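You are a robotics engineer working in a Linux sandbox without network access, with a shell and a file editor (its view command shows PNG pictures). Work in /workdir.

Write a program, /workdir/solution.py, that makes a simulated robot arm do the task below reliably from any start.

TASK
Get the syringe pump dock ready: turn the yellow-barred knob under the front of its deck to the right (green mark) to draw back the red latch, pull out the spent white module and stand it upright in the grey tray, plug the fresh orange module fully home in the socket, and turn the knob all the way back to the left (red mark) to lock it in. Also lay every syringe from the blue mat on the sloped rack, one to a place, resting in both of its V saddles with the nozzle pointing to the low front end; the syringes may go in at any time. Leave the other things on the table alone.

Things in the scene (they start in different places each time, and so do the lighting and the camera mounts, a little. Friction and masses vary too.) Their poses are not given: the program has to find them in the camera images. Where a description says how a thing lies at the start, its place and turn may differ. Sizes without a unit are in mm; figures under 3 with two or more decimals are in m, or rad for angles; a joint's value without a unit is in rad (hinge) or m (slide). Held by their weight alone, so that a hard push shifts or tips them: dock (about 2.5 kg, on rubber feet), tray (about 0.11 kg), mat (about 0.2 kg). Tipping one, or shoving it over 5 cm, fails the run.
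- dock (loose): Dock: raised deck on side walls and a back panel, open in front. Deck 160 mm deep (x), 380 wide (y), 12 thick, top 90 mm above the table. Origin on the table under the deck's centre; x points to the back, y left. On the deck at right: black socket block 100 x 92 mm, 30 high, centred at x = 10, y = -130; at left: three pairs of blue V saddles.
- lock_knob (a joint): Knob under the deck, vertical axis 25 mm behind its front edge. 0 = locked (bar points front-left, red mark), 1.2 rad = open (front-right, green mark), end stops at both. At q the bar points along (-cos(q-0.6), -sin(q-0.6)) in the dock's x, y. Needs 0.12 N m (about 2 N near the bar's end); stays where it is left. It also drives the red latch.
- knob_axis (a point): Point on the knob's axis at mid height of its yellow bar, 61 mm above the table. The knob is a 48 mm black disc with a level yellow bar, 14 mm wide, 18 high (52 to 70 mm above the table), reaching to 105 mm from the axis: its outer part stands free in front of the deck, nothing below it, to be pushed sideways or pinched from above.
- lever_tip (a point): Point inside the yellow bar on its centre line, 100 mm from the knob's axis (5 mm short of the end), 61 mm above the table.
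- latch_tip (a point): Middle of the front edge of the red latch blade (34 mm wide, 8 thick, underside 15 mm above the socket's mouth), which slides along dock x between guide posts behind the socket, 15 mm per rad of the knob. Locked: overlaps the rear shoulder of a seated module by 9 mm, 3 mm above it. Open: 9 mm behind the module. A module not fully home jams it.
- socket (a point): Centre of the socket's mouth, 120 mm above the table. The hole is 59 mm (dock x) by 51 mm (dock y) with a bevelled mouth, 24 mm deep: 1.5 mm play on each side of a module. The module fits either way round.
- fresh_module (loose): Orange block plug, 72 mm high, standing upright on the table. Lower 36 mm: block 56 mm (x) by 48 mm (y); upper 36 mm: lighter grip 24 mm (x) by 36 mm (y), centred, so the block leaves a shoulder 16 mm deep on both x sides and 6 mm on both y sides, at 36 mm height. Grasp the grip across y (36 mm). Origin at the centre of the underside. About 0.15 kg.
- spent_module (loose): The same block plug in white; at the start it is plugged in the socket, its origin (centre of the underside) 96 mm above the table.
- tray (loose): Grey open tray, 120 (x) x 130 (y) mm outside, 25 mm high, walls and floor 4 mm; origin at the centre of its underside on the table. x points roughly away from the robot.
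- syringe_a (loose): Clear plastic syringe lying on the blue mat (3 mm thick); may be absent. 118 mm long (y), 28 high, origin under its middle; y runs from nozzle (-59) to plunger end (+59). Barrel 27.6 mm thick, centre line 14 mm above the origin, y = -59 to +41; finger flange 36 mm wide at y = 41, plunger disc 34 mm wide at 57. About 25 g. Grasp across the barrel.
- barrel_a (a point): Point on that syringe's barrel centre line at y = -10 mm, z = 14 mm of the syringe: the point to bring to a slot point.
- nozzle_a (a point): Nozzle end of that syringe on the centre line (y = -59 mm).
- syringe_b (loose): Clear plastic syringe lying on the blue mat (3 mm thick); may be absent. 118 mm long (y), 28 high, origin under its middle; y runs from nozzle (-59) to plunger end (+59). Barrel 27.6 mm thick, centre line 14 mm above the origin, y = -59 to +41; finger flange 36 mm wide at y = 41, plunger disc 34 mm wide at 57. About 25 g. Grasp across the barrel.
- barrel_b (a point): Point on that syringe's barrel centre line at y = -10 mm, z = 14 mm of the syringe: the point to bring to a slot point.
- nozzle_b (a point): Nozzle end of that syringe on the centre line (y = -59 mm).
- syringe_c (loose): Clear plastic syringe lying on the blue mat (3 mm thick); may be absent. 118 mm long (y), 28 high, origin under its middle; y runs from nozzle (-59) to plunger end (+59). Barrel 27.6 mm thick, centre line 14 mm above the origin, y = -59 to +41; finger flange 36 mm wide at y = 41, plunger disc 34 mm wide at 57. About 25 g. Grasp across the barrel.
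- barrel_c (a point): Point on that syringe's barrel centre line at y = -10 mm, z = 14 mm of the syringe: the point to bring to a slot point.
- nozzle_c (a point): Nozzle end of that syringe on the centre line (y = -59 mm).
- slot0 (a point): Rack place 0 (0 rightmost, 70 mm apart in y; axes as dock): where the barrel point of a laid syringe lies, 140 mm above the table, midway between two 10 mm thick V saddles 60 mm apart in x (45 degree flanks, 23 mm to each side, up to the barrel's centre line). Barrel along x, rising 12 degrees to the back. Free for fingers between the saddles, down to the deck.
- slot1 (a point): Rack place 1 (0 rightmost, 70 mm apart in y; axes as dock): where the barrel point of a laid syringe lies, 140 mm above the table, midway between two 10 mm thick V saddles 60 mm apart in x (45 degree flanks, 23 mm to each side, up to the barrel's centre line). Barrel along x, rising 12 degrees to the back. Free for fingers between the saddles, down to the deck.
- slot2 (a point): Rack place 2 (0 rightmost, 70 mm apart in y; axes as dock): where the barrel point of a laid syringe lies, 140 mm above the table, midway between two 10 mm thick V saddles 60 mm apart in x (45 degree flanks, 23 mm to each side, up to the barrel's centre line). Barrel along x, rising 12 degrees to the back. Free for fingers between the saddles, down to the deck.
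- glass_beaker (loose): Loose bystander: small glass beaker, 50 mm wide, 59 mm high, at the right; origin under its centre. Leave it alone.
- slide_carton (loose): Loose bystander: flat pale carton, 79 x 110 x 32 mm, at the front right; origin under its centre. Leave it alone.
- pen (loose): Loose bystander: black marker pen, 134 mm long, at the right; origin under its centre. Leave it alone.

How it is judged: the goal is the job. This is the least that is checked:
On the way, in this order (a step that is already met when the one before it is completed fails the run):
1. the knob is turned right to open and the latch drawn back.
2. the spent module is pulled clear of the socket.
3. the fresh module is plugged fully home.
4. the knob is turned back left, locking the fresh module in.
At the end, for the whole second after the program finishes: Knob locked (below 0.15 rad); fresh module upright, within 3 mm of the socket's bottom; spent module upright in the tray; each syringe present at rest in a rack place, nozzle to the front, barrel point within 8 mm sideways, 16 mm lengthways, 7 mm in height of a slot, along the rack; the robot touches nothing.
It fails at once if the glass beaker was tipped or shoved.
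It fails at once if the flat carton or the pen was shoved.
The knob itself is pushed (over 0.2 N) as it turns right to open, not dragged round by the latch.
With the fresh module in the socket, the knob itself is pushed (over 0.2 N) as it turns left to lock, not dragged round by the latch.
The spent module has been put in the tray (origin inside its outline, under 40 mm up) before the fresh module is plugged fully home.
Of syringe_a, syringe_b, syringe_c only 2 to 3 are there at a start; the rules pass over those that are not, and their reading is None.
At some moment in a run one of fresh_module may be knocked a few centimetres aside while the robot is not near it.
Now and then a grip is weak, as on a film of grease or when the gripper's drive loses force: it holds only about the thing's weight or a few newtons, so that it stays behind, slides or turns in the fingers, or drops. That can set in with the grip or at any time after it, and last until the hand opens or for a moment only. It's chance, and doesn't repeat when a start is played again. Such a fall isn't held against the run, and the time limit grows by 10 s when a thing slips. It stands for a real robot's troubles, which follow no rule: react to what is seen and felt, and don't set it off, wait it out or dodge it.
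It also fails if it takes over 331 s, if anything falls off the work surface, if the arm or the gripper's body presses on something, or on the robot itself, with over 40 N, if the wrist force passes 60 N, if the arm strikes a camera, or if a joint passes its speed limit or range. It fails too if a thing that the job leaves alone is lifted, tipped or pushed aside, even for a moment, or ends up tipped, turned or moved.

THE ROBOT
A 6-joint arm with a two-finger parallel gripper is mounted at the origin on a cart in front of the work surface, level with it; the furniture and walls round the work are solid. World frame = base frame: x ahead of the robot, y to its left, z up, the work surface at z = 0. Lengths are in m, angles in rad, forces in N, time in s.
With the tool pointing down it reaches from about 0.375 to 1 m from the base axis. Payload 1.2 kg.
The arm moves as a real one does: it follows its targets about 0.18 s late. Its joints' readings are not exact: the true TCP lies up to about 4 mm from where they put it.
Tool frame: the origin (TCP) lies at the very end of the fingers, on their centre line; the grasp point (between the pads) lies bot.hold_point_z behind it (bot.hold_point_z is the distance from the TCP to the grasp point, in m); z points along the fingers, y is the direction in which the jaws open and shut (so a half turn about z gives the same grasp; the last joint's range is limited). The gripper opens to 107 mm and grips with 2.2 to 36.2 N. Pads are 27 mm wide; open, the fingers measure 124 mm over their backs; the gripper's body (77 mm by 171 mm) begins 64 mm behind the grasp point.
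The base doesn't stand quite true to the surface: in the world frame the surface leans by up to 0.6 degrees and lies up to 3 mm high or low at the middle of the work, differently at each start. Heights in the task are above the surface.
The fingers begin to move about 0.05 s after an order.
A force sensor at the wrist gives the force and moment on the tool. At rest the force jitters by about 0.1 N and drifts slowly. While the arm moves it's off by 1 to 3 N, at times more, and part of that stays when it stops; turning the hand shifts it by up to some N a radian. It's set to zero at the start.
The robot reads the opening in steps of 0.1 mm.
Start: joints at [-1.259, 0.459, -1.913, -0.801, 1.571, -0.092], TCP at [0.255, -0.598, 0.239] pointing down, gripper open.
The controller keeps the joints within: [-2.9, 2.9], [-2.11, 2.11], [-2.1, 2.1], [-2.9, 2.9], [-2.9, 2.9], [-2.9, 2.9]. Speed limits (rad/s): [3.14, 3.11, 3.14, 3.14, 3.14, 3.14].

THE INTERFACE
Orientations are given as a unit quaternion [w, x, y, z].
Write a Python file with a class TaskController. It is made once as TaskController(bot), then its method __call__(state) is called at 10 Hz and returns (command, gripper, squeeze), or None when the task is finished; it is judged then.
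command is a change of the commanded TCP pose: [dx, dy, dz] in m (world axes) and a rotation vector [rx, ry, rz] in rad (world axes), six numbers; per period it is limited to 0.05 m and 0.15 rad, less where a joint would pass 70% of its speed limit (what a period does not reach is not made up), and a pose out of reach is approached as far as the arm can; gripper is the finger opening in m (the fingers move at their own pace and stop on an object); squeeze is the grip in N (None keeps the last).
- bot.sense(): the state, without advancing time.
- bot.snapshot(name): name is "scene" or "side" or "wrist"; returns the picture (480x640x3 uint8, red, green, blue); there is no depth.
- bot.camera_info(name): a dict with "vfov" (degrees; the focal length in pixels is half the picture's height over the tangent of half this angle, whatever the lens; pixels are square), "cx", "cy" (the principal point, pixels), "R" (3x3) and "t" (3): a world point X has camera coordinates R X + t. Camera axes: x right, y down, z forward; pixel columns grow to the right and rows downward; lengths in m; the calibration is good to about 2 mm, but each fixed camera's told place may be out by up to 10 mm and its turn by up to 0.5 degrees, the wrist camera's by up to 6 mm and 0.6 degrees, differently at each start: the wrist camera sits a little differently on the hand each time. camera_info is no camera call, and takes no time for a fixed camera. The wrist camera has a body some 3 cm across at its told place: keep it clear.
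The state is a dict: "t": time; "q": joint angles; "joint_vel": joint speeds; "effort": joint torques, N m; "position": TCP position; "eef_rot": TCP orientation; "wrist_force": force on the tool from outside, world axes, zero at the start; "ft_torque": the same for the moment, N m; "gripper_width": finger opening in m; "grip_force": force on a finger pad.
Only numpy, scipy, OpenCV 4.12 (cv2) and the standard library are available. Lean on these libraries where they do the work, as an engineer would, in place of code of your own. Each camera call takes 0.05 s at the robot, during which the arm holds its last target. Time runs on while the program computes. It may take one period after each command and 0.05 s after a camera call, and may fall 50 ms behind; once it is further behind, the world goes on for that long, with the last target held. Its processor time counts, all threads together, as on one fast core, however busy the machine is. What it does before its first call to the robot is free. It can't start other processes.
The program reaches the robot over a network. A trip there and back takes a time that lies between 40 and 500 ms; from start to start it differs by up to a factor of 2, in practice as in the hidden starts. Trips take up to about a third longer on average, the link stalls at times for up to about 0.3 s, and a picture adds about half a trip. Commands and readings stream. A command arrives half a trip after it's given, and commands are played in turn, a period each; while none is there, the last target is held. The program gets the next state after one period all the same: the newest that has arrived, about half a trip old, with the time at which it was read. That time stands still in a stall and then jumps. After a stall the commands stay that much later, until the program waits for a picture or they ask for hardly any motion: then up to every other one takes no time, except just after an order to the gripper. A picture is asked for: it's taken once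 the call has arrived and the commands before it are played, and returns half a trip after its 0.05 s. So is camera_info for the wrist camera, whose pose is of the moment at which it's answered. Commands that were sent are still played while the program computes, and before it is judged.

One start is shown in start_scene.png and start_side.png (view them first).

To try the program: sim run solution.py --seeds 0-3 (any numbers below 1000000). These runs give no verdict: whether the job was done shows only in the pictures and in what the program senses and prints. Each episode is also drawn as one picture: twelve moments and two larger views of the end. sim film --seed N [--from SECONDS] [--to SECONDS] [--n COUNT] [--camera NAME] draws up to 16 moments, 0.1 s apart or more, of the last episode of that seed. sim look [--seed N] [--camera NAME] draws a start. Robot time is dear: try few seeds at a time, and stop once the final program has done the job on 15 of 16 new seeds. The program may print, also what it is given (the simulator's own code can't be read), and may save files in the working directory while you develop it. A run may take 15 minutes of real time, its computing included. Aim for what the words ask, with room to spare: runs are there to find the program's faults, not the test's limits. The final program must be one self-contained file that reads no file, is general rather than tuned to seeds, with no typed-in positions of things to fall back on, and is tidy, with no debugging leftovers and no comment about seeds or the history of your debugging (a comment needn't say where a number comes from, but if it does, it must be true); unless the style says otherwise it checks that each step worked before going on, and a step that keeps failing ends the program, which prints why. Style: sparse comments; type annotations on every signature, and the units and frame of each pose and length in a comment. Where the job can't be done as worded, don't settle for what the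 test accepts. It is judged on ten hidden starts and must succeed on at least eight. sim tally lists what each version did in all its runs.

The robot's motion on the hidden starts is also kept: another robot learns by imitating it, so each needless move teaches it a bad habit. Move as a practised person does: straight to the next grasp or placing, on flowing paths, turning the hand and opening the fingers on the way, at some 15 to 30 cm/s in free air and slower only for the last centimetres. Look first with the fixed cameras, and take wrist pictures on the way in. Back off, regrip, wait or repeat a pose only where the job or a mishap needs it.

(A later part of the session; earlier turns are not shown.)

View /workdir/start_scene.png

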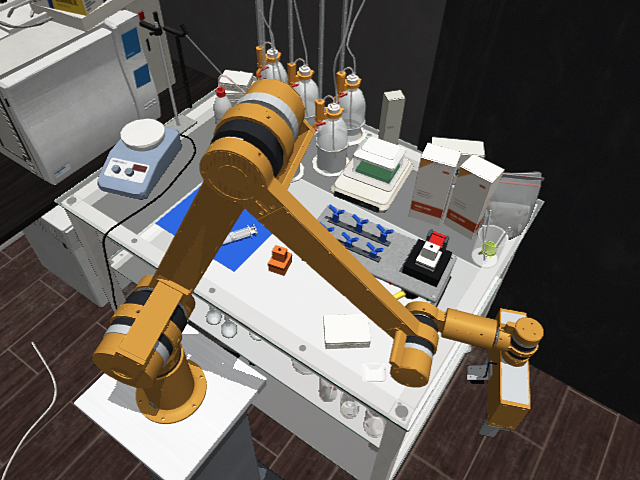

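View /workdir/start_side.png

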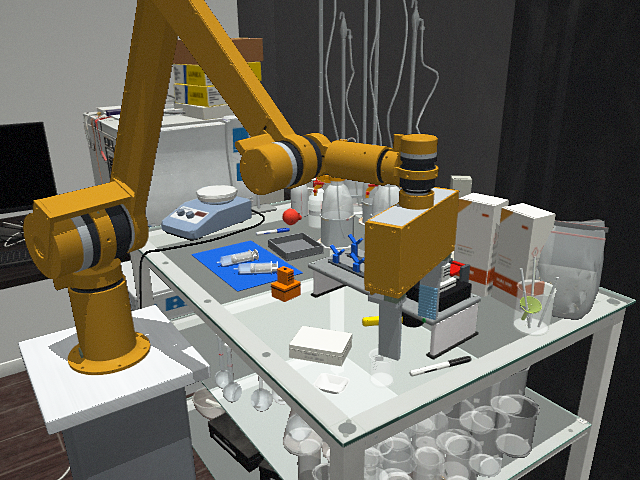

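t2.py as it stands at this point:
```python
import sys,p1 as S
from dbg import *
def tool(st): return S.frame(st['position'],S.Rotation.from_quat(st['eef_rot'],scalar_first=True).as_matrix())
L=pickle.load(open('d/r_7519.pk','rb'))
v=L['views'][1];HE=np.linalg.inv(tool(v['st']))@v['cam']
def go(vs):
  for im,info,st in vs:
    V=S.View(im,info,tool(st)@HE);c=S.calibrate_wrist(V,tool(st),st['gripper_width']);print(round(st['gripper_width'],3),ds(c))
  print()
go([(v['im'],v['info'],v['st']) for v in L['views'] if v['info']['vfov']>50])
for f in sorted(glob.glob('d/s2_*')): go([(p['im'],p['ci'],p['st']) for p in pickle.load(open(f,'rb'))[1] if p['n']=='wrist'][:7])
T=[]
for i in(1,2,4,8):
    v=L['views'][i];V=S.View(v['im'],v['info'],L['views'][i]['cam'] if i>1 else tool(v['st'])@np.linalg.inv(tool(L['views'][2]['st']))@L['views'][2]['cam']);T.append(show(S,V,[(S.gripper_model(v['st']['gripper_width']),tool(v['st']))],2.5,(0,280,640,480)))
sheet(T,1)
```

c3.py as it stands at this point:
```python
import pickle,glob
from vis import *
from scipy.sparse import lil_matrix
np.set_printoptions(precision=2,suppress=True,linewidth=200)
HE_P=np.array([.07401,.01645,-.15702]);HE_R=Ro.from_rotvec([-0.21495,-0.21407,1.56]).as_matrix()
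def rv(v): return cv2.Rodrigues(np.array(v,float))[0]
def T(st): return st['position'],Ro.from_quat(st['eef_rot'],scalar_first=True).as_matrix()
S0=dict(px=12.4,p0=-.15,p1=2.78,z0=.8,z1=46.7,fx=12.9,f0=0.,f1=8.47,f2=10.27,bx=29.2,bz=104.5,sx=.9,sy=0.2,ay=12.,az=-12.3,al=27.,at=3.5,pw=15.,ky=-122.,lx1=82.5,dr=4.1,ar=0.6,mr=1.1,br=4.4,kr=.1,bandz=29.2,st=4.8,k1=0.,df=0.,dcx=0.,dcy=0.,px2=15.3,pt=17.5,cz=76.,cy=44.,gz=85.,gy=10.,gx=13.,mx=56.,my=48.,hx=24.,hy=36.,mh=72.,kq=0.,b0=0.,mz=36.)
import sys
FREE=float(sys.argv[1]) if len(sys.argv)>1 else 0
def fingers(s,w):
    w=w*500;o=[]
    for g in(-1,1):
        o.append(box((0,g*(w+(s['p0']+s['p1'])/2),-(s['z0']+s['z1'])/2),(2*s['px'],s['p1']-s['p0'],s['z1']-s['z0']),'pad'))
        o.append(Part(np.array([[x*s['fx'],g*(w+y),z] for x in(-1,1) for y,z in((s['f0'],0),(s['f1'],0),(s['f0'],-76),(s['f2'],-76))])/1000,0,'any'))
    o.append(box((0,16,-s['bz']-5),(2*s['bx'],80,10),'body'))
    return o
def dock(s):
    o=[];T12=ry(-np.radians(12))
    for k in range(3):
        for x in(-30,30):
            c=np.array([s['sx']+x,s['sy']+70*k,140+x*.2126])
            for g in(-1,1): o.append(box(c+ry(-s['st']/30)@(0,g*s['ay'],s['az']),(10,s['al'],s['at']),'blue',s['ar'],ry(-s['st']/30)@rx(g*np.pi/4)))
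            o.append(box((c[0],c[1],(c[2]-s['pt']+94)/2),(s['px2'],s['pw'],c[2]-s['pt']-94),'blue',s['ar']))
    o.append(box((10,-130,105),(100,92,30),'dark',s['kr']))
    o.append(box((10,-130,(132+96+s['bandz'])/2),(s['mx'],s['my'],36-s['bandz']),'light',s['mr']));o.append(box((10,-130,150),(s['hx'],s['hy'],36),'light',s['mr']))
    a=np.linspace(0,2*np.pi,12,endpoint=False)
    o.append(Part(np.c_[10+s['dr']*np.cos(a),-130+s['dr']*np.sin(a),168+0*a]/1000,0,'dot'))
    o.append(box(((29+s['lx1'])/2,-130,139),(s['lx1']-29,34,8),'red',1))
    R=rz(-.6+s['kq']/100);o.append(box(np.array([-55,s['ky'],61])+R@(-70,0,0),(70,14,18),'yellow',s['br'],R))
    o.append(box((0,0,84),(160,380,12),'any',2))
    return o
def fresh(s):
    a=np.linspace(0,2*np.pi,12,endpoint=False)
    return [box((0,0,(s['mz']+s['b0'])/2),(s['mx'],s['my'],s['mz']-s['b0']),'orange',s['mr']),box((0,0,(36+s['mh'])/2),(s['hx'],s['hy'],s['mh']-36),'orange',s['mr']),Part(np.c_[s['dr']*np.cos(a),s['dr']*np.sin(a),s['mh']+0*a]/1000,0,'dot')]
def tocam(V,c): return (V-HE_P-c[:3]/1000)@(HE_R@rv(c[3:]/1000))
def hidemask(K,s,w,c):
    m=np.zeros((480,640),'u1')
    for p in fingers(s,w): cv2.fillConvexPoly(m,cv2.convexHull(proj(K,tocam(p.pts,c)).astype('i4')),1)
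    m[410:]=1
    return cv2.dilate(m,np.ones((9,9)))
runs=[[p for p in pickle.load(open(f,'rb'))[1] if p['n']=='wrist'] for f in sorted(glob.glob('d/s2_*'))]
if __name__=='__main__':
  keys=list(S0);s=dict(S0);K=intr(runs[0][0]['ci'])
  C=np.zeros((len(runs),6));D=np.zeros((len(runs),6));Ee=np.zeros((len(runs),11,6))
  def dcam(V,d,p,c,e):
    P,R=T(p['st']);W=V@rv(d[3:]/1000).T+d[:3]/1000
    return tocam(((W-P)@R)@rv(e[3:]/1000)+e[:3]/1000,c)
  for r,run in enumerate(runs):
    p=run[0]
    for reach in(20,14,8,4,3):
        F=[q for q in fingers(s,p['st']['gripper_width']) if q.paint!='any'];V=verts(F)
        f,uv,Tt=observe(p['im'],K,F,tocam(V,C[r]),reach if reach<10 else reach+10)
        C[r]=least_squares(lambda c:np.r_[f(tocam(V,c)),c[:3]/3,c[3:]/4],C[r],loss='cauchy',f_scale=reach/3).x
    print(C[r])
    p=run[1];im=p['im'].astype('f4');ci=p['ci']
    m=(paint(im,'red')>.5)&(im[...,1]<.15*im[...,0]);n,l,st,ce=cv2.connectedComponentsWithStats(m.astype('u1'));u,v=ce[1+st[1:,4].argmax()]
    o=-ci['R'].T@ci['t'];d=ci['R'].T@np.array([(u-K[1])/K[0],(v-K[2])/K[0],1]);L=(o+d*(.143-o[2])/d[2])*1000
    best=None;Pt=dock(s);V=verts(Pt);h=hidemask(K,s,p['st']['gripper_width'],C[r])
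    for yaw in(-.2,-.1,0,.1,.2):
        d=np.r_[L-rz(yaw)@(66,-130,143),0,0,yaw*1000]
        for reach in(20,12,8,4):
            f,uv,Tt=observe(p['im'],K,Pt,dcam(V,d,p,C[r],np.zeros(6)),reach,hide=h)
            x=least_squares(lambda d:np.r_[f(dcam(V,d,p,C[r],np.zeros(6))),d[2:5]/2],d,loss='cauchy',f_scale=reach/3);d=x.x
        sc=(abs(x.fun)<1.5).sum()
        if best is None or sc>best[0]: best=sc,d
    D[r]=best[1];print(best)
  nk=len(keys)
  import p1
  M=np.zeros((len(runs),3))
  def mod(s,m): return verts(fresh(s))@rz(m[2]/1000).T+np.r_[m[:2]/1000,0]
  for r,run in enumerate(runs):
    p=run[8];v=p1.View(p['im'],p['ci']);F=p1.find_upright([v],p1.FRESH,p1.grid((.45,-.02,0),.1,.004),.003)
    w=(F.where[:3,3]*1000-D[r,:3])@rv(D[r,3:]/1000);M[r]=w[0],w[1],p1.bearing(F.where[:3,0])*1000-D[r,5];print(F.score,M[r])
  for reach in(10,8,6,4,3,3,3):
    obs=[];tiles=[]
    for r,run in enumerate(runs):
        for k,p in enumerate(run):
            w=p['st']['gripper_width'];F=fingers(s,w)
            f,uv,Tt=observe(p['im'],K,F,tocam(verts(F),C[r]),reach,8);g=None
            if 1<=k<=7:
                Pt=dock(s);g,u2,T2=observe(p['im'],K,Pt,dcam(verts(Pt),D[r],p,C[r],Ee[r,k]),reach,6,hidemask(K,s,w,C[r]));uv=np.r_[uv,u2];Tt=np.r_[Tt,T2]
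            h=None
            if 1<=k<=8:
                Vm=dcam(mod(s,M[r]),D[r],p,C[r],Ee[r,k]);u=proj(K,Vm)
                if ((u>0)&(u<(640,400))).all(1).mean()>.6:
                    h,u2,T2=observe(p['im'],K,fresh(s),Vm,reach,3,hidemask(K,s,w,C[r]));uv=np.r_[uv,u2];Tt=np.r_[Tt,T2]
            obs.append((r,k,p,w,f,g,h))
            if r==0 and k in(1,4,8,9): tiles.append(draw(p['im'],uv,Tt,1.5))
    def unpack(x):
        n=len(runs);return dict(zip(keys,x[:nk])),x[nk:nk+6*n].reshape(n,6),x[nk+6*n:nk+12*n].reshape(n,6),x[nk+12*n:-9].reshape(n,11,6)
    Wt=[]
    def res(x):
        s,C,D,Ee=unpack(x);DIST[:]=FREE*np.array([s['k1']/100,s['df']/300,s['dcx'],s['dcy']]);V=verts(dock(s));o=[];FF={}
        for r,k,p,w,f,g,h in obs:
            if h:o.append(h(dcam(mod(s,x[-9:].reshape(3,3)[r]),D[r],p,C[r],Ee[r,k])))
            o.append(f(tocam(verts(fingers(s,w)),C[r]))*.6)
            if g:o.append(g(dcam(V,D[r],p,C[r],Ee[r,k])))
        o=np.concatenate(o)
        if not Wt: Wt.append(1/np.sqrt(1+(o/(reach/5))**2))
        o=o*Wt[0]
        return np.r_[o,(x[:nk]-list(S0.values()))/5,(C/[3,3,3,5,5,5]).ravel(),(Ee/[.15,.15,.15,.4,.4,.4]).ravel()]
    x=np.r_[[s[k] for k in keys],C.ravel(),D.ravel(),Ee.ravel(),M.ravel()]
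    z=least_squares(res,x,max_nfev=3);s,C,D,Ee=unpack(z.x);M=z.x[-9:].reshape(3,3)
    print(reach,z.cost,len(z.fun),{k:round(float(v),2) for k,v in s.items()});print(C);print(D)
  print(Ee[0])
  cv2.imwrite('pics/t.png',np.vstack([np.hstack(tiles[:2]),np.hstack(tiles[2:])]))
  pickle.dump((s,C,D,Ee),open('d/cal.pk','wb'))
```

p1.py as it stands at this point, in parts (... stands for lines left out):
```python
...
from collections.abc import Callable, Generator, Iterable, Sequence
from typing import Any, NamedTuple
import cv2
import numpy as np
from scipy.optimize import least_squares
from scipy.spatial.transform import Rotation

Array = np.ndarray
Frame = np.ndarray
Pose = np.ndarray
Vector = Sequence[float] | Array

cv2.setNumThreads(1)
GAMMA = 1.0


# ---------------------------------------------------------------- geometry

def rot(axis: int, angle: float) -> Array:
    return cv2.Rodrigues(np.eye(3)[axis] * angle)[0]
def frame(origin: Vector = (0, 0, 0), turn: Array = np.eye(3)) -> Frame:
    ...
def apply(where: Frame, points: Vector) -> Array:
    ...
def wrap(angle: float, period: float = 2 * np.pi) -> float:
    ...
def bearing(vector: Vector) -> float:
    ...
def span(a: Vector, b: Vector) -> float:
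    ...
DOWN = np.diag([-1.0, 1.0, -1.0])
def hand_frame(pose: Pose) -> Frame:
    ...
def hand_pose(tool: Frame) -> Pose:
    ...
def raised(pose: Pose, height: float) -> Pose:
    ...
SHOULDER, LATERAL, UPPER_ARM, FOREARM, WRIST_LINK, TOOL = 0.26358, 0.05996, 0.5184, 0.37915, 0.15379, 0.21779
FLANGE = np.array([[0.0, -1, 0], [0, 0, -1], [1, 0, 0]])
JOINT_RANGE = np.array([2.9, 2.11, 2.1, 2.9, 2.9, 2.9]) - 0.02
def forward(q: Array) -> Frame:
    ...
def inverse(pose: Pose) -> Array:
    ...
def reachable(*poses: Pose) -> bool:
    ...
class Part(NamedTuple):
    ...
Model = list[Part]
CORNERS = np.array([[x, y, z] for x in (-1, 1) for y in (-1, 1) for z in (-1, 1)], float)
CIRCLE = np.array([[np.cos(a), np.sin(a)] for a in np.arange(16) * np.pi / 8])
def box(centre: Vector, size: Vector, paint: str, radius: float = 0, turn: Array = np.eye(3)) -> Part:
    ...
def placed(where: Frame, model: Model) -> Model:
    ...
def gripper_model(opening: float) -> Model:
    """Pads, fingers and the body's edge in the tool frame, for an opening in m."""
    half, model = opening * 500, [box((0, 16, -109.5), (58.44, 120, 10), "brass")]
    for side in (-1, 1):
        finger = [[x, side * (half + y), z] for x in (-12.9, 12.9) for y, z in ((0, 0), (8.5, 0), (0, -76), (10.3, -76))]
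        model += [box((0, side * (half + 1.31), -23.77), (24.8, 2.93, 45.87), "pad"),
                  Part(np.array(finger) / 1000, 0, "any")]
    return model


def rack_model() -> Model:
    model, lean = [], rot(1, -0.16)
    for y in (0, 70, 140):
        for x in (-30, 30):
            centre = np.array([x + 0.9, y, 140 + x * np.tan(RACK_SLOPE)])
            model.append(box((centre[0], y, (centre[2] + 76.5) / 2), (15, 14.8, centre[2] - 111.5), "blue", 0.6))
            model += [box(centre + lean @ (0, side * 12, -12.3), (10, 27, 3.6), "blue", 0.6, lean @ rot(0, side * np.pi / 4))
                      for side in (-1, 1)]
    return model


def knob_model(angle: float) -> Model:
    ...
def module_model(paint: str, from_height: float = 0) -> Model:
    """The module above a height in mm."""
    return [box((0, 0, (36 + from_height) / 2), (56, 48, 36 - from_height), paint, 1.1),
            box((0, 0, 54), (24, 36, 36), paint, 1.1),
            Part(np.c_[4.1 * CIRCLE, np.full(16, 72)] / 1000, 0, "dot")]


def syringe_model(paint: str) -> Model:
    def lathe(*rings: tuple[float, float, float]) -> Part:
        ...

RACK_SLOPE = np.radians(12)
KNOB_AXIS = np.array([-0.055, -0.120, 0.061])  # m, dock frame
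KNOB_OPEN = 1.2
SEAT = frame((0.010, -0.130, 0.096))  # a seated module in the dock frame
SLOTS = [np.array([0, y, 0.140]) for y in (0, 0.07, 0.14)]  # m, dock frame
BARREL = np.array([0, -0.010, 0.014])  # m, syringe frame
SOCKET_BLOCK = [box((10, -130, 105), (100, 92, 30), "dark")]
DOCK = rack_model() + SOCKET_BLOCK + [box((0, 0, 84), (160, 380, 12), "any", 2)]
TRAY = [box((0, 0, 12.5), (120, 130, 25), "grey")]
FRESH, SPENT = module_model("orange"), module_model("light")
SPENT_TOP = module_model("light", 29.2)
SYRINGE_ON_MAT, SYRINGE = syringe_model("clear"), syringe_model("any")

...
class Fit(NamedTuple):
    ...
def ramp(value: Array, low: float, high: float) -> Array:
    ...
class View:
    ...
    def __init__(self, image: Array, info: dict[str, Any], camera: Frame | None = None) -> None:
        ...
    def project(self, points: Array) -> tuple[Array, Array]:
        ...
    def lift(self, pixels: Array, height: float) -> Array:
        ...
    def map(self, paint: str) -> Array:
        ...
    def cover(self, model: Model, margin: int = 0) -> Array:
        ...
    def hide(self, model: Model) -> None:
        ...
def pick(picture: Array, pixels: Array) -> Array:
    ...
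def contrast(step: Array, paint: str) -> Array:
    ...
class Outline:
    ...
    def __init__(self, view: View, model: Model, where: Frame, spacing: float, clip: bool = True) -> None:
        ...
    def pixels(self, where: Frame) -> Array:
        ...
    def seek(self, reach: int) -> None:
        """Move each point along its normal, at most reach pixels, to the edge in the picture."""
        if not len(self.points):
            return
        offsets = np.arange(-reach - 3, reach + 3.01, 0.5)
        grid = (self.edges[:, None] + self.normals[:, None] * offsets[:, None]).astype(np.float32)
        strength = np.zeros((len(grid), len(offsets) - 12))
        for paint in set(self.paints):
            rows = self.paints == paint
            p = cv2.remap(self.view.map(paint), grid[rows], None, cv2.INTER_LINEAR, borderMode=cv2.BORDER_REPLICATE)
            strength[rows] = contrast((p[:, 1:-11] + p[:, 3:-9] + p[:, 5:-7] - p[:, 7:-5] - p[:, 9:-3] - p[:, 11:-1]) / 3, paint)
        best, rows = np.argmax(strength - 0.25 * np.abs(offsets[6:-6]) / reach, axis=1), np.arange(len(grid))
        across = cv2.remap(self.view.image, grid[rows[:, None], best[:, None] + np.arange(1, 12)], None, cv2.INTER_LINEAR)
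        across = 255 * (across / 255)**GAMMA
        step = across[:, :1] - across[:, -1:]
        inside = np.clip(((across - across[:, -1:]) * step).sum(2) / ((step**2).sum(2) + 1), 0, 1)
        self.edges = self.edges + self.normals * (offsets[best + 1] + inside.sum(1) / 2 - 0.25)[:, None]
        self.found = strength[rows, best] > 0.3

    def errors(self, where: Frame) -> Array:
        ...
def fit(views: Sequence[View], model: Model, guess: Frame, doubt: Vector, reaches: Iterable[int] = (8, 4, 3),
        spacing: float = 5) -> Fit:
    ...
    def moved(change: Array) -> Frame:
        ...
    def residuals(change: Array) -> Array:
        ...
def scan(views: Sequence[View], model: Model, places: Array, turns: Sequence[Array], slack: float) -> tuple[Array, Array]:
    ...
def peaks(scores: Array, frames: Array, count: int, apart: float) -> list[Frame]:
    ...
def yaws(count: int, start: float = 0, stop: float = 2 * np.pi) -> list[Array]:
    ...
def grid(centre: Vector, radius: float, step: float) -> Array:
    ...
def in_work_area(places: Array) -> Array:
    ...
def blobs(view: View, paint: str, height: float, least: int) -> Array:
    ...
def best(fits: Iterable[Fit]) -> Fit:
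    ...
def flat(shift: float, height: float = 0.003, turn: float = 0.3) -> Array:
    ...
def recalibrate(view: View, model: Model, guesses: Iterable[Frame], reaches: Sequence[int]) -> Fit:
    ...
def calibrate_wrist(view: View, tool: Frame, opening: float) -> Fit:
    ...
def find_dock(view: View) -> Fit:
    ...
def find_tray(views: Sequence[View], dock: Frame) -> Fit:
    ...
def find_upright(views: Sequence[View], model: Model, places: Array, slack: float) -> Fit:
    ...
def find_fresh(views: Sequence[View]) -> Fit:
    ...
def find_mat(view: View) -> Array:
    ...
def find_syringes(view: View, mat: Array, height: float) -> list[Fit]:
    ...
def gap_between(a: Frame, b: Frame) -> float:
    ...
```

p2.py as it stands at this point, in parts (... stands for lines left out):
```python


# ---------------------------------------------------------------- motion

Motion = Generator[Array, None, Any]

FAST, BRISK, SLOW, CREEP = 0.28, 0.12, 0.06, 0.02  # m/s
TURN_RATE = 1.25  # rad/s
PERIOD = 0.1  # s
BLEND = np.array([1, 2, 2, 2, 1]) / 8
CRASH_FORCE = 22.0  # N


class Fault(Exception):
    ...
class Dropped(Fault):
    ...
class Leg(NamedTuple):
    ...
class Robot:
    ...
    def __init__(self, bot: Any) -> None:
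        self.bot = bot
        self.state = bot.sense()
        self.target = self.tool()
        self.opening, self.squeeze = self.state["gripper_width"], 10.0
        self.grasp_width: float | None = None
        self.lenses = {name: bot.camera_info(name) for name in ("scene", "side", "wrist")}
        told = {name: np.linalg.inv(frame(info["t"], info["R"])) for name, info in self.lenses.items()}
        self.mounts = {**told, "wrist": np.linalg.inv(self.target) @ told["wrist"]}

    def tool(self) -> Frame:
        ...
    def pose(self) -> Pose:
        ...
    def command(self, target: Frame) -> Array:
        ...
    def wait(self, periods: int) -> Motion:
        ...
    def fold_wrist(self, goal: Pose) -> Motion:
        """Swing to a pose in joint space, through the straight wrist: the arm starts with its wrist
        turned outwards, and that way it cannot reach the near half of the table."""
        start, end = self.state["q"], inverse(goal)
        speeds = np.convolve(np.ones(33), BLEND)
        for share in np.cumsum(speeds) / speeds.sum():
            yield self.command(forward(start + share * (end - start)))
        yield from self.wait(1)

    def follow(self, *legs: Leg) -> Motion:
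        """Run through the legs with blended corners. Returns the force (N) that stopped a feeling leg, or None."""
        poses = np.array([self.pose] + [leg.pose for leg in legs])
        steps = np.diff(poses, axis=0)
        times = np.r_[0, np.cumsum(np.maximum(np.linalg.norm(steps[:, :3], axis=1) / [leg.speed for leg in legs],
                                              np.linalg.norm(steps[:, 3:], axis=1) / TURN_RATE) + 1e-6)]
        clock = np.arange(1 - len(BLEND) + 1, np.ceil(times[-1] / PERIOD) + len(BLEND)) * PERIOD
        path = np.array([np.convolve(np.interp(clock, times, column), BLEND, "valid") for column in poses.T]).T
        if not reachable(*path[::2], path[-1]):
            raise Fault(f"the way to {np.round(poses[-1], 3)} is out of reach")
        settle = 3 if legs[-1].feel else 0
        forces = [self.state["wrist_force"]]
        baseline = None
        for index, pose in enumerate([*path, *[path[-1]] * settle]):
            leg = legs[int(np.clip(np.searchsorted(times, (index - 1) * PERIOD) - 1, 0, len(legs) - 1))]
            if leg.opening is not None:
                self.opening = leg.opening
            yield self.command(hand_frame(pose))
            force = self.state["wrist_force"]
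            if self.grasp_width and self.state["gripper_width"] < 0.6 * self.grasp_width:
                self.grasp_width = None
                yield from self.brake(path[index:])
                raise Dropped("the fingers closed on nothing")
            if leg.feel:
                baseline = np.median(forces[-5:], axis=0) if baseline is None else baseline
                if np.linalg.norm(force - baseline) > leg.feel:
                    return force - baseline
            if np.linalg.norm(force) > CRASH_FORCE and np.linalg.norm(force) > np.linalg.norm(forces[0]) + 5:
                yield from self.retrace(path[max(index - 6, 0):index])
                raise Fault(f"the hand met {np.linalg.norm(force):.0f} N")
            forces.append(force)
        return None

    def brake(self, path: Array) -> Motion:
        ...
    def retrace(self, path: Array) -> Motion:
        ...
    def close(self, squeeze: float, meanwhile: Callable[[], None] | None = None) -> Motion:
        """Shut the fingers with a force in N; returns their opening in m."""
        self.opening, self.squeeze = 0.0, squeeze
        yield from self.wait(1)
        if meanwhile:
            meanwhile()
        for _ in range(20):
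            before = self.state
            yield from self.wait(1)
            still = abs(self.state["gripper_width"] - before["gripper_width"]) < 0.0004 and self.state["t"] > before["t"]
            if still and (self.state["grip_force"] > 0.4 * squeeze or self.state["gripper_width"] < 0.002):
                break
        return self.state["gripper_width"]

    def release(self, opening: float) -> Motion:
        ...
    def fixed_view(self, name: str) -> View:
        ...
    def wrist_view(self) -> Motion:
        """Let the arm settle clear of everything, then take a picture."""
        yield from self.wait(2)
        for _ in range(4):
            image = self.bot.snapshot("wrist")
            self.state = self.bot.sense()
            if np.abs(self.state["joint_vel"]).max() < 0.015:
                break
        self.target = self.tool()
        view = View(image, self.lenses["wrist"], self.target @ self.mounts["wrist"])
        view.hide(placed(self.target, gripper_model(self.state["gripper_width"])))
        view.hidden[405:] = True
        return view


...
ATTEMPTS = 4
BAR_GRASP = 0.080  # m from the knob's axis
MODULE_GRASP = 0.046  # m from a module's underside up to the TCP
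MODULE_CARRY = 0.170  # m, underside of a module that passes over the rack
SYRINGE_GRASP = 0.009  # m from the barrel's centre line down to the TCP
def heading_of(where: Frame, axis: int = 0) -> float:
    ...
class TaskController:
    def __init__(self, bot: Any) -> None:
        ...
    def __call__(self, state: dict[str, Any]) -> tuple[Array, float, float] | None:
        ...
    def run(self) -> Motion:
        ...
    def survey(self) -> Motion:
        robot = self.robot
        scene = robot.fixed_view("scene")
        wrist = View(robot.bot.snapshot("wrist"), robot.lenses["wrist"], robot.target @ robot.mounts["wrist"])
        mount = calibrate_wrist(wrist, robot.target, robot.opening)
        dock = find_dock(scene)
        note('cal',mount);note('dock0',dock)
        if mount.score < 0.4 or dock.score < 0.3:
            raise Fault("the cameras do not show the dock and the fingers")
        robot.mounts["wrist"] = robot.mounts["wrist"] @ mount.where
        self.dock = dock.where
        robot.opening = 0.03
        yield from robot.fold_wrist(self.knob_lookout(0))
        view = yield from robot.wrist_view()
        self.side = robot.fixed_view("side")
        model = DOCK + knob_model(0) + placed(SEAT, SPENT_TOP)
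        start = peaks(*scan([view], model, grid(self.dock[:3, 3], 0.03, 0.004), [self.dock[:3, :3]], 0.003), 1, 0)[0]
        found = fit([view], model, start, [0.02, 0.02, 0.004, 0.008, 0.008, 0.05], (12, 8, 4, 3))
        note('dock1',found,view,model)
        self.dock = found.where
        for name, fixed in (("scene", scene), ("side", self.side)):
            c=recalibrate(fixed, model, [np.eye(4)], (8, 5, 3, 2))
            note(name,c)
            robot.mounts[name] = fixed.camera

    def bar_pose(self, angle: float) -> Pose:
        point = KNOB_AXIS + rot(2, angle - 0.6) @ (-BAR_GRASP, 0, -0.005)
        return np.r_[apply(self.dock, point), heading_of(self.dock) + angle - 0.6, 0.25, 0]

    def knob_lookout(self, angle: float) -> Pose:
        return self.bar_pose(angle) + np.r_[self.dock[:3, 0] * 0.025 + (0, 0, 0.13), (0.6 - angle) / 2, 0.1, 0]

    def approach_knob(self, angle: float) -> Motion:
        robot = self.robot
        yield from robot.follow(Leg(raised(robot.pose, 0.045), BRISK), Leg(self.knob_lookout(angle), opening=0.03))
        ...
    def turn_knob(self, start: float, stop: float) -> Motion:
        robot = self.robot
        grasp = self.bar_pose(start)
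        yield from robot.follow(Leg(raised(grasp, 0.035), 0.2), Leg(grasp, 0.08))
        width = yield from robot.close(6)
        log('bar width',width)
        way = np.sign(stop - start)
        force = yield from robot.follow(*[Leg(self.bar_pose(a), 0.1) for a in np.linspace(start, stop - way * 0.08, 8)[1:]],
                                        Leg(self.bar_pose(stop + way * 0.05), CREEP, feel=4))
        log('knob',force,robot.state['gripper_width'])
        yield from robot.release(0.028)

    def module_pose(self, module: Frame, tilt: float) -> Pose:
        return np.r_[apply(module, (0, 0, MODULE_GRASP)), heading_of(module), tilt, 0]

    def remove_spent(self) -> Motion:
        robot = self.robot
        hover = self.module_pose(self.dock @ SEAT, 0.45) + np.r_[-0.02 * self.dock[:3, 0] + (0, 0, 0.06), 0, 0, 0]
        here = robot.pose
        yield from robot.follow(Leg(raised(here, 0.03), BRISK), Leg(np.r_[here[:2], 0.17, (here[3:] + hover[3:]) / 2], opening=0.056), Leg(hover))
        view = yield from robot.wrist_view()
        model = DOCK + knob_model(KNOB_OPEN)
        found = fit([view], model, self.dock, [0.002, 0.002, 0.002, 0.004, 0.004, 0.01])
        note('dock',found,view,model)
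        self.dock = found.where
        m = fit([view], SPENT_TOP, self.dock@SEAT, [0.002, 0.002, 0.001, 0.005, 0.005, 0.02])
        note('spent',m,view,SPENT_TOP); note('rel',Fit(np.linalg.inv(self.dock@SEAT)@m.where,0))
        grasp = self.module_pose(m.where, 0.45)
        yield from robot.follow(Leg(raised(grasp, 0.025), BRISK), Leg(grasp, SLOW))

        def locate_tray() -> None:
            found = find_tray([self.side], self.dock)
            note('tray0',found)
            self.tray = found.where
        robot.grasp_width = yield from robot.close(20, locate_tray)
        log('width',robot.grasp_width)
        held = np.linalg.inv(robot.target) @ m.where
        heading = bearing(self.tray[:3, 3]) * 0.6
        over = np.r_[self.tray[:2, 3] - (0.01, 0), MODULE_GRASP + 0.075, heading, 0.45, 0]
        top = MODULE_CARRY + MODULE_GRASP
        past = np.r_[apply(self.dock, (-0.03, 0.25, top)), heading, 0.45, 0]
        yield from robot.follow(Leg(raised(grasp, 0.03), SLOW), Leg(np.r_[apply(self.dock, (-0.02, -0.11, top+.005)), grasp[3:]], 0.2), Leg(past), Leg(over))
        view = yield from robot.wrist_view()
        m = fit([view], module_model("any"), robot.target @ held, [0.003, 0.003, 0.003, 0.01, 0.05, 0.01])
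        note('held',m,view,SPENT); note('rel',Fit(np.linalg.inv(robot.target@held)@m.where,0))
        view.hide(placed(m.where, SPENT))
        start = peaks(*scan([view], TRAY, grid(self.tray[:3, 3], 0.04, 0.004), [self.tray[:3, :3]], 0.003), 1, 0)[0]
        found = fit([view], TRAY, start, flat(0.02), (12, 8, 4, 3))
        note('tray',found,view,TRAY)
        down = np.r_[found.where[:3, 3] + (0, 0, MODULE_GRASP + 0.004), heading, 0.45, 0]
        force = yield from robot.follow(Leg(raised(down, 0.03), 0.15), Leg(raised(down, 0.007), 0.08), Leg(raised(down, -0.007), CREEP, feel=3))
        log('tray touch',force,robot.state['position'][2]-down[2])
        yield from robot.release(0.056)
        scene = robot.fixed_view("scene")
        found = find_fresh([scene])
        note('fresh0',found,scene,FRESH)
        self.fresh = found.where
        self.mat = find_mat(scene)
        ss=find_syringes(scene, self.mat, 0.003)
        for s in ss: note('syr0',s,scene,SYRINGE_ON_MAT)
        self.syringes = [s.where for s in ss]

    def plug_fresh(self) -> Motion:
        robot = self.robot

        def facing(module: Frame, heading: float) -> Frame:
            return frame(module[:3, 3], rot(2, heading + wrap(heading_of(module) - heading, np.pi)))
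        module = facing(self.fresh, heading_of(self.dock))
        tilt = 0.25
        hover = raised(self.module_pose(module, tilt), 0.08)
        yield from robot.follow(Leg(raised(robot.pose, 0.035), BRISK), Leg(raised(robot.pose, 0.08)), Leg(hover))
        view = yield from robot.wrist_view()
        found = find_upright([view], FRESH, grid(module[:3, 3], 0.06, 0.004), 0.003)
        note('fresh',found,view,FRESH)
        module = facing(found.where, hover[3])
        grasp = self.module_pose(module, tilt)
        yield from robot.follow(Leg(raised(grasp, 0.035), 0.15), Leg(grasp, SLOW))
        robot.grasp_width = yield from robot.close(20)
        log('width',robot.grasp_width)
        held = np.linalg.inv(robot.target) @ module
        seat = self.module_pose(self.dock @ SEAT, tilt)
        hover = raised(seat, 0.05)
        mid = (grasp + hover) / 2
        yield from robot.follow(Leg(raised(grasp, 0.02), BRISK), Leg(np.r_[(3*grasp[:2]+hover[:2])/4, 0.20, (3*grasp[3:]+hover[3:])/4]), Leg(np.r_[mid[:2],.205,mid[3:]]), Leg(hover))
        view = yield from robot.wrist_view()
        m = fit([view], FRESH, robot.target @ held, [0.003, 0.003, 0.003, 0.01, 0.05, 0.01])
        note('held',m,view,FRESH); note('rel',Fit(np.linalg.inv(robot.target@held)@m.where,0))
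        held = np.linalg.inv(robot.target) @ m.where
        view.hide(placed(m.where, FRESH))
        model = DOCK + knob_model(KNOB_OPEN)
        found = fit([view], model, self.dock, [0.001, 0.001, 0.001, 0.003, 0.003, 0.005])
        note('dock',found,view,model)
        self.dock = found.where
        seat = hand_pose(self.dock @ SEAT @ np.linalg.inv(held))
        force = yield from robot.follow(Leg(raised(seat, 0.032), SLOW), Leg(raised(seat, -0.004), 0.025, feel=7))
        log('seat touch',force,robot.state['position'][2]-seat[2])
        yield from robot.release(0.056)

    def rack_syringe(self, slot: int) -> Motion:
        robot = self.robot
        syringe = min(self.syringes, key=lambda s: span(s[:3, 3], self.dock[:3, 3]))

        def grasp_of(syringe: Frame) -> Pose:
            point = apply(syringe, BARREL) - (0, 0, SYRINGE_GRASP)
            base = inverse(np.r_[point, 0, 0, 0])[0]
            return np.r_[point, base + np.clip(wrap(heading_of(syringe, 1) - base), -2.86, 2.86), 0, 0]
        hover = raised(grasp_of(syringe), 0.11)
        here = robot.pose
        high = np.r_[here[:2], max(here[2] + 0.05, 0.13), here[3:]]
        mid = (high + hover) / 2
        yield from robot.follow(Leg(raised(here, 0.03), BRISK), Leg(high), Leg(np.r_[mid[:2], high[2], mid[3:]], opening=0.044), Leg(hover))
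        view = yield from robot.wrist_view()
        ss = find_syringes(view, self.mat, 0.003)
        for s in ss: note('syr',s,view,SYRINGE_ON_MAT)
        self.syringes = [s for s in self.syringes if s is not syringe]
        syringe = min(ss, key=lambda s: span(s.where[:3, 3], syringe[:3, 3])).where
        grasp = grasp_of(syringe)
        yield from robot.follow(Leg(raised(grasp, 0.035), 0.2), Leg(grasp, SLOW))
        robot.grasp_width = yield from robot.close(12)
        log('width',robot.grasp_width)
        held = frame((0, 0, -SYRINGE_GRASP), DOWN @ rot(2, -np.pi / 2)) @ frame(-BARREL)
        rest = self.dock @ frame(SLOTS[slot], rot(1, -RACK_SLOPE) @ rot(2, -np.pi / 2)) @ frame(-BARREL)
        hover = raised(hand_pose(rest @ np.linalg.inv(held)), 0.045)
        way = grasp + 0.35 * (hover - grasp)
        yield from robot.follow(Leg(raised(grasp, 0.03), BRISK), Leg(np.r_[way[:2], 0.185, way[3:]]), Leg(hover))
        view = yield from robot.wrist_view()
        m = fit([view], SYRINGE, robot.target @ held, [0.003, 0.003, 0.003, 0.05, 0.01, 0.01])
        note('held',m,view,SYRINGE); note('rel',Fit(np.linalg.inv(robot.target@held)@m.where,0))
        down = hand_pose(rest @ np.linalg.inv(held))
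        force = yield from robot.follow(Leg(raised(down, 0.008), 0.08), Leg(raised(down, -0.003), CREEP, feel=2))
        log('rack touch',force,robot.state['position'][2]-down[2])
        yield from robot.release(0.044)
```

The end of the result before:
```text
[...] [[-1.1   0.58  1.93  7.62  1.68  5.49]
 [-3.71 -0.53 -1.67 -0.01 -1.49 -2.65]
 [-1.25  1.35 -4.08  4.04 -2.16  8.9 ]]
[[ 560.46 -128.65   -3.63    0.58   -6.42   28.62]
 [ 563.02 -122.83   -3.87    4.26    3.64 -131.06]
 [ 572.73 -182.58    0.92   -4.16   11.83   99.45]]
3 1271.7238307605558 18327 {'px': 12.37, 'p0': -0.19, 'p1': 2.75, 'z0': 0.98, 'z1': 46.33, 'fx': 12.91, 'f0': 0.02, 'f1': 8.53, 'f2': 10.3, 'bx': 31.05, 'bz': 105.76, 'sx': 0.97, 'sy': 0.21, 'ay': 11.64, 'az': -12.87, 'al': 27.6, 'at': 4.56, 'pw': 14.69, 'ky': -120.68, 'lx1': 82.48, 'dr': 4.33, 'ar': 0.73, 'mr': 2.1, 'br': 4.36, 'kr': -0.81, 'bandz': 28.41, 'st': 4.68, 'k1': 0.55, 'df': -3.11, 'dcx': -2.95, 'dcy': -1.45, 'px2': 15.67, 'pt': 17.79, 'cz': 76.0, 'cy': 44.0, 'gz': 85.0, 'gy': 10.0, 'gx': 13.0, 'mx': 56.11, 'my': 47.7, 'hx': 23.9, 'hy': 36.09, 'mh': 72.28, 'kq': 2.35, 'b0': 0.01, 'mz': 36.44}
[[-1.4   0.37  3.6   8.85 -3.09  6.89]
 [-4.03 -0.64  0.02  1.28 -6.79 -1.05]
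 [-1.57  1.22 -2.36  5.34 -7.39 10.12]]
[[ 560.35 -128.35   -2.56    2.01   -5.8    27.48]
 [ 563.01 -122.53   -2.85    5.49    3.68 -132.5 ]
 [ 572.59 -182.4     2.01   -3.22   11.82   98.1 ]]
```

```bash
cd /workdir; python3 - <<'E'
s=open('c3.py').read()
s=s.replace("    o.append(box((0,16,","        o.append(Part(np.array([[s['gx'],g*(w+y),-s['cz']] for y in(13,38)])/1000,0,'any'))\n    o.append(box((0,16,").replace("cz=76.","cz=73.")
s=s.replace("(x[:nk]-list(S0.values()))/5","(x[:nk]-list(S0.values()))/20")
open('c3.py','w').write(s)
E
export OMP_NUM_THREADS=1 OPENBLAS_NUM_THREADS=1; G=1.9 python3 c3.py 0 |tail -18 | head -7
```

```text
3 1340.4921521716417 18861 {'px': 12.41, 'p0': -0.14, 'p1': 2.83, 'z0': 0.74, 'z1': 46.53, 'fx': 12.9, 'f0': 0.05, 'f1': 8.57, 'f2': 10.47, 'bx': 31.68, 'bz': 107.37, 'sx': 0.95, 'sy': 0.23, 'ay': 11.89, 'az': -12.34, 'al': 27.2, 'at': 4.01, 'pw': 14.73, 'ky': -120.53, 'lx1': 82.54, 'dr': 4.28, 'ar': 0.66, 'mr': 1.86, 'br': 4.4, 'kr': -0.62, 'bandz': 28.54, 'st': 4.78, 'k1': -0.0, 'df': -0.0, 'dcx': 0.0, 'dcy': -0.0, 'px2': 15.54, 'pt': 17.52, 'cz': 95.51, 'cy': 44.0, 'gz': 85.0, 'gy': 10.0, 'gx': 28.97, 'mx': 56.12, 'my': 47.76, 'hx': 23.92, 'hy': 36.18, 'mh': 72.51, 'kq': 2.89, 'b0': 0.08, 'mz': 36.49}
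[[-1.09  0.58  1.91  7.66  1.68  5.41]
 [-3.71 -0.53 -1.67  0.08 -1.53 -2.75]
 [-1.26  1.36 -4.08  4.07 -2.23  8.92]]
[[ 560.45 -128.67   -3.66    0.48   -6.43   28.62]
 [ 563.01 -122.85   -3.91    4.13    3.59 -131.08]
 [ 572.73 -182.59    0.89   -4.13   11.82   99.4 ]]
```

```bash
cd /workdir; python3 - <<'E'
s=open('p1.py').read()
s=s.replace("GAMMA = 1.0","").replace("        across = 255 * (across / 255)**GAMMA\n","        across = 255 * (across / 255)**1.9  # edges blur in linear light\n")
a=s.index("    half, model = opening");b=s.index("    return model",a)
s=s[:a]+'''    half, model = opening * 500, [box((0, 16, -112.37), (63.36, 120, 10), "brass")]
    for side in (-1, 1):
        finger = [[x, side * (half + y), z] for x in (-12.9, 12.9) for y, z in ((0, 0), (8.57, 0), (0, -73), (10.4, -73))]
        carriage = [[12.9, side * (half + y), -73.7] for y in (13, 38)]
        model += [box((0, side * (half + 1.35), -23.63), (24.8, 2.97, 45.8), "pad"),
                  Part(np.array(finger) / 1000, 0, "any"), Part(np.array(carriage) / 1000, 0, "any")]
'''+s[b:]
s=s.replace("paint, 1.1)","paint, 1.8)").replace("4.1 * CIRCLE","4.3 * CIRCLE").replace("29.2)","28.5)").replace("(10, 27, 3.6)","(10, 27.2, 4)").replace("(100, 92, 30)","(100.3, 92.3, 30)")
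open('p1.py','w').write(s)
s=open('p2.py').read()
s=s.replace("29.2","28.5").replace("recalibrate(fixed, model,","recalibrate(fixed, placed(self.dock, model),")
s=s.replace("FAST, BRISK, SLOW, CREEP = 0.28, 0.12, 0.06, 0.02","FAST, BRISK, SLOW, GENTLE, CREEP = 0.28, 0.12, 0.06, 0.022, 0.007")
s=s.replace('''        baseline = None
''','').replace('''                baseline = np.median(forces[-5:], axis=0) if baseline is None else baseline
                if np.linalg.norm(force - baseline) > leg.feel:
                    return force - baseline
''','''                way = steps[-1, :3] / np.linalg.norm(steps[-1, :3])
                if (self.idle_force - force) @ way > leg.feel:
                    yield self.command(self.tool())
                    return force - self.idle_force
''').replace("        self.target = self.tool()\n        view =","        self.target, self.idle_force = self.tool(), self.state['wrist_force']\n        view =").replace("settle = 3","settle = 5")
a=s.index("    def bar_pose");b=s.index("    def knob_lookout")
s=s[:a]+'''    def bar_pose(self, angle: float, aside: float = 0) -> Pose:
        point = KNOB_AXIS + rot(2, angle - 0.6) @ (-BAR_GRASP, -aside, -0.005)
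        return np.r_[apply(self.dock, point), heading_of(self.dock) + angle - 0.6, 0.25, 0]

'''+s[b:]
a=s.index("        grasp = self.bar_pose(start)");b=s.index("    def module_pose")
s=s[:a]+'''        way = np.sign(stop - start)
        lead = way * 0.008
        down = self.bar_pose(start + way * 0.02)
        robot.squeeze = 25
        force = yield from robot.follow(Leg(raised(down, 0.035), 0.2), Leg(down, 0.08), Leg(self.bar_pose(start + way * 0.03, lead / 2), 0.03),
            *[Leg(self.bar_pose(a, lead), 0.1) for a in np.linspace(start, stop - way * 0.03, 8)[1:]],
                                        Leg(self.bar_pose(stop, lead + way * 0.006), CREEP, feel=5))
        log('knob',force,robot.state['gripper_width'],(np.linalg.inv(hand_frame(self.bar_pose(stop,lead)))@robot.tool())[:3,3])
        yield from robot.follow(Leg(self.bar_pose(stop, lead / 2), SLOW))

'''+s[b:]
s=s.replace("Leg(raised(down, 0.007), 0.08), Leg(raised(down, -0.007), CREEP, feel=3)","Leg(raised(down, 0.004), SLOW), Leg(raised(down, -0.007), CREEP, feel=2.5)")
s=s.replace("Leg(raised(seat, -0.004), 0.025, feel=7)","Leg(raised(seat, 0.003), GENTLE, feel=6), Leg(raised(seat, -0.006), CREEP, feel=5)")
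s=s.replace("Leg(raised(down, 0.008), 0.08), Leg(raised(down, -0.003), CREEP, feel=2)","Leg(raised(down, 0.004), SLOW), Leg(raised(down, -0.005), CREEP, feel=1.2)")
s=s.replace('''        down = hand_pose(rest''','''        view.hide(placed(m.where,SYRINGE))
        found = fit([view], DOCK, self.dock, [0.002, 0.002, 0.002, 0.004, 0.004, 0.005])
        note('dock',found,view,DOCK);self.dock=found.where
        rest = self.dock @ frame(SLOTS[slot], rot(1, -RACK_SLOPE) @ rot(2, -np.pi / 2)) @ frame(-BARREL)
        down = hand_pose(rest''')
s=s.replace('''        self.opening, self.squeeze = 0.0, squeeze
''','''        yield from self.wait(1)
        self.opening, self.squeeze = 0.0, squeeze
''')
open('p2.py','w').write(s)
E
python3 t2.py | awk 'NR%2'; cat p1.py p2.py hook.py > dev.py; sim run dev.py --seeds 1-6 > o; grep -E "^seed|peaks|r_|Stop|touch|knob|rel|Error|width|scene|side" o
```

```text
0.107 [-1.3 -3.1  1.4] [0.005 0.004 0.01 ] s=0.73
0.056 [-1.5 -2.5  0.8] [0.01  0.005 0.007] s=0.79
0.056 [-1.6 -1.2  0.5] [0.022 0.005 0.007] s=0.84
0.03 [-1.9 -3.1 -0. ] [0.008 0.007 0.005] s=0.83
0.027 [-0.4 -3.   4.6] [0.004 0.01  0.055] s=0.43
0.027 [-2.3 -1.4 -0.1] [0.023 0.01  0.005] s=0.81

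0.107 [1.1 1.3 2.9] [ 0.013 -0.002  0.006] s=0.79
0.06 [0.4 0.6 2.1] [0.009 0.002 0.003] s=0.82
0.107 [1.2 1.3 2.9] [ 0.013 -0.002  0.006] s=0.84

0.107 [ 0.7  4.1 -0.2] [-0.007 -0.006  0.011] s=0.55
0.06 [-0.4  3.8 -0.6] [-0.003 -0.003 -0.003] s=0.70
0.107 [ 0.   3.9 -0.5] [-0.002 -0.005 -0.003] s=0.78

0.107 [ 1.5  2.2 -3.5] [ 0.003 -0.003  0.008] s=0.68
0.06 [ 1.1  2.1 -3.7] [ 0.002 -0.001  0.007] s=0.70
0.107 [ 1.5  2.2 -3.5] [ 0.003 -0.003  0.007] s=0.77

seed 1: ran (58.26 s, 0.68 s of it while the program computed)
  peaks (forces smoothed over 0.04 s; joint_speed as a share of its limit): {'wrist_N': 10.74, 'joint_speed': 0.47}
    d/r_6667.pk
    5.0 scene [ 0.3  0.1 -0.5] [-0.005 -0.002 -0.004] s=0.75
    5.0 side [-0.3 -1.  -0.7] [ 0.003 -0.008  0.004] s=0.65
    8.7 knob [-3.21    4.4377 -1.4149] 0.030043999999999998 [-0.0003 -0.0021  0.0001]
    11.3 rel [-0.7 -0.3  0.6] [-0.006  0.001 -0.006] s=0.00
    13.1 width 0.035963999999999996
    17.0 rel [ 0.5 -0.   2.2] [-0.002 -0.022 -0.002] s=0.00
    18.8 tray touch [-0.4281  0.5512  6.317 ] 0.0005613614040613432
    23.8 width 0.035963999999999996
    26.6 rel [-2.5 -0.1 -5.1] [-0.001  0.085 -0.002] s=0.00
    28.9 seat touch [-1.2322  0.349   6.3708] 0.0020488869061980053
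    31.1 rel [ 0.3 -2.2 -0.3] [0.007 0.001 0.021] s=0.00
    34.7 knob [-3.461  -4.9011  2.3784] 0.030043999999999998 [0.0004 0.0027 0.0004]
    40.4 width 0.027232
    43.4 rel [ 1.1  4.3 -3.8] [ 0.009  0.001 -0.   ] s=0.00
    45.1 rack touch [-0.1813  1.1187  2.5225] 0.0007217908227448722
    50.3 width 0.027232
    53.1 rel [ 1.2  4.1 -3.9] [0.008 0.    0.001] s=0.00
    54.6 rack touch [-0.4942  0.8711  1.4503] 0.002065083007268792
seed 2: ran (74.65 s, 0.88 s of it while the program computed)
  peaks (forces smoothed over 0.04 s; joint_speed as a share of its limit): {'wrist_N': 11.41, 'joint_speed': 0.5}
    d/r_8527.pk
    4.9 scene [ 1.7  0.1 -0.5] [-0.004  0.005 -0.004] s=0.75
    4.9 side [ 0.7  1.6 -1.5] [-0.007 -0.002  0.009] s=0.60
    8.8 knob [-4.948   4.1394 -0.8957] 0.030043999999999998 [-0.0003 -0.0025  0.0002]
    11.4 rel [-1.1  0.   0.9] [-0.003  0.001 -0.006] s=0.00
    13.2 width 0.035963999999999996
    17.2 rel [ 0.5 -0.   1. ] [ 0.001  0.006 -0.001] s=0.00
    19.0 tray touch [-0.7577  0.2061  5.2993] 0.0004965099730171521
    25.0 width 0.035963999999999996
    27.9 rel [ 1.   0.1 -0.5] [0.002 0.023 0.001] s=0.00
    30.4 seat touch [-1.3015  0.3852  5.8751] 0.002045150026541459
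    32.6 rel [ 0.4 -2.3 -1.2] [0.007 0.002 0.011] s=0.00
    36.3 knob [-2.8479 -4.2178 -0.4364] 0.030043999999999998 [0.0004 0.0029 0.0002]
    42.1 width 0.027232
    45.1 rel [ 0.3  3.6 -3.4] [ 0.008 -0.     0.   ] s=0.00
    47.1 rack touch [0.0091 0.8366 2.6605] -0.0015827342204607353
    53.5 width 0.027676
    57.4 rel [ 1.4  1.  -1.7] [ 0.01  -0.     0.002] s=0.00
    58.9 rack touch [-0.885  -0.6504  1.5518] 0.0022830859992625796
    65.2 width 0.027232
    69.1 rel [ 0.5  3.3 -2.3] [ 0.034  0.001 -0.008] s=0.00
    70.9 rack touch [-0.2934  0.7685  2.2343] 0.00028400456872265667
seed 3: ran (27.87 s, 0.42 s of it while the program computed)
  peaks (forces smoothed over 0.04 s; joint_speed as a share of its limit): {'wrist_N': 5.89, 'joint_speed': 0.5}
    d/r_9964.pk
    5.1 scene [ 0.   0.4 -1. ] [-0.002 -0.001  0.004] s=0.51
    5.1 side [-0.5  0.8 -1.6] [ 0.002 -0.004  0.01 ] s=0.58
    8.9 knob [-3.366   5.4375 -2.2067] 0.030043999999999998 [-0.0003 -0.0014  0.0002]
    11.6 rel [-1.2 -0.2  1.1] [-0.004  0.001 -0.006] s=0.00
    13.4 width 0.035963999999999996
    17.5 rel [0.7 0.1 2.1] [-0.    -0.03  -0.003] s=0.00
    19.4 tray touch [-0.4386  0.3776  4.1071] 0.00026428550918656396
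    25.3 width 0.035963999999999996
    Stopped: the fingers closed on nothing
seed 4: ran (17.84 s, 0.33 s of it while the program computed)
  peaks (forces smoothed over 0.04 s; joint_speed as a share of its limit): {'wrist_N': 5.61, 'joint_speed': 0.45}
    d/r_7694.pk
    5.6 scene [ 0.8 -0.3  0.9] [ 0.     0.003 -0.002] s=0.68
    5.6 side [ 0.4 -1.6  1. ] [ 0.001 -0.001 -0.   ] s=0.56
    10.2 knob None 0.030043999999999998 [-0.     -0.0059  0.0001]
    13.1 rel [-1.3 -0.3  1.7] [-0.005  0.001 -0.006] s=0.00
    14.9 width 0.035963999999999996
    Stopped: the fingers closed on nothing
seed 5: stopped at 25.50 s: the force at the wrist passed 60 N (25.5 s, 0.55 s of it while the program computed)
  peaks (forces smoothed over 0.04 s; joint_speed as a share of its limit): {'wrist_N': 60.75, 'joint_speed': 0.48}
    d/r_8045.pk
    5.1 scene [ 0.3  0.2 -0.6] [-0.002 -0.001 -0.005] s=0.53
    5.1 side [ 1.3  0.2 -0.5] [-0.006  0.    -0.002] s=0.61
    9.6 knob None 0.030043999999999998 [-0.0002 -0.0054  0.0002]
    12.4 rel [-1.  -0.9  0.8] [-0.005  0.001 -0.008] s=0.00
    14.2 width 0.035963999999999996
    18.1 rel [-0.5 -1.6  0.6] [-0.009 -0.013  0.005] s=0.00
    19.8 tray touch [-0.9562  0.2125  4.6091] 0.001252392307623973
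seed 6: ran (62.03 s, 0.79 s of it while the program computed)
  peaks (forces smoothed over 0.04 s; joint_speed as a share of its limit): {'wrist_N': 37.89, 'joint_speed': 0.47}
    d/r_5005.pk
    5.5 scene [0.5 1.1 0.6] [-0.009  0.001  0.003] s=0.74
    5.5 side [-0.   2.  -1.1] [-0.007 -0.003  0.008] s=0.54
    9.3 knob [-2.8111  5.1912 -2.0833] 0.030043999999999998 [-0.0001 -0.0017  0.0002]
    12.0 rel [-0.9 -0.3  1.3] [-0.005  0.001 -0.006] s=0.00
    13.8 width 0.035963999999999996
    17.7 rel [ 0.4 -0.1  1. ] [-0.    -0.008 -0.003] s=0.00
    19.2 tray touch [-3.7532 -0.0214 16.2857] 0.007045969632809401
    25.0 width 0.035963999999999996
    27.9 rel [ 2.6 -0.1 -1.7] [0.002 0.022 0.002] s=0.00
    30.5 seat touch [-1.835   0.0029  7.3204] 0.0020772615889363966
    33.0 rel [ 0.4 -2.6 -0.9] [0.008 0.002 0.013] s=0.00
    36.6 knob [-4.4389 -5.5042  1.952 ] 0.030043999999999998 [0.0001 0.0023 0.    ]
    42.0 width 0.043955999999999995
    45.2 rel [ 0.5 -1.8  1.4] [-0.005  0.001 -0.001] s=0.00
    48.1 rack touch None -0.005224456817546935
    53.5 width 0.027232
    56.4 rel [0.5 0.4 0.2] [ 0.005  0.001 -0.003] s=0.00
    58.1 rack touch [-0.3108  0.4251  1.6103] 0.0010553607766823903
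seed 1 drawn, picture: /workdir/pics/film_33_1.png
seed 2 drawn, picture: /workdir/pics/film_33_2.png
seed 3 drawn, picture: /workdir/pics/film_33_3.png
seed 4 drawn, picture: /workdir/pics/film_33_4.png
seed 5 drawn, picture: /workdir/pics/film_33_5.png
seed 6 drawn, picture: /workdir/pics/film_33_6.png
```

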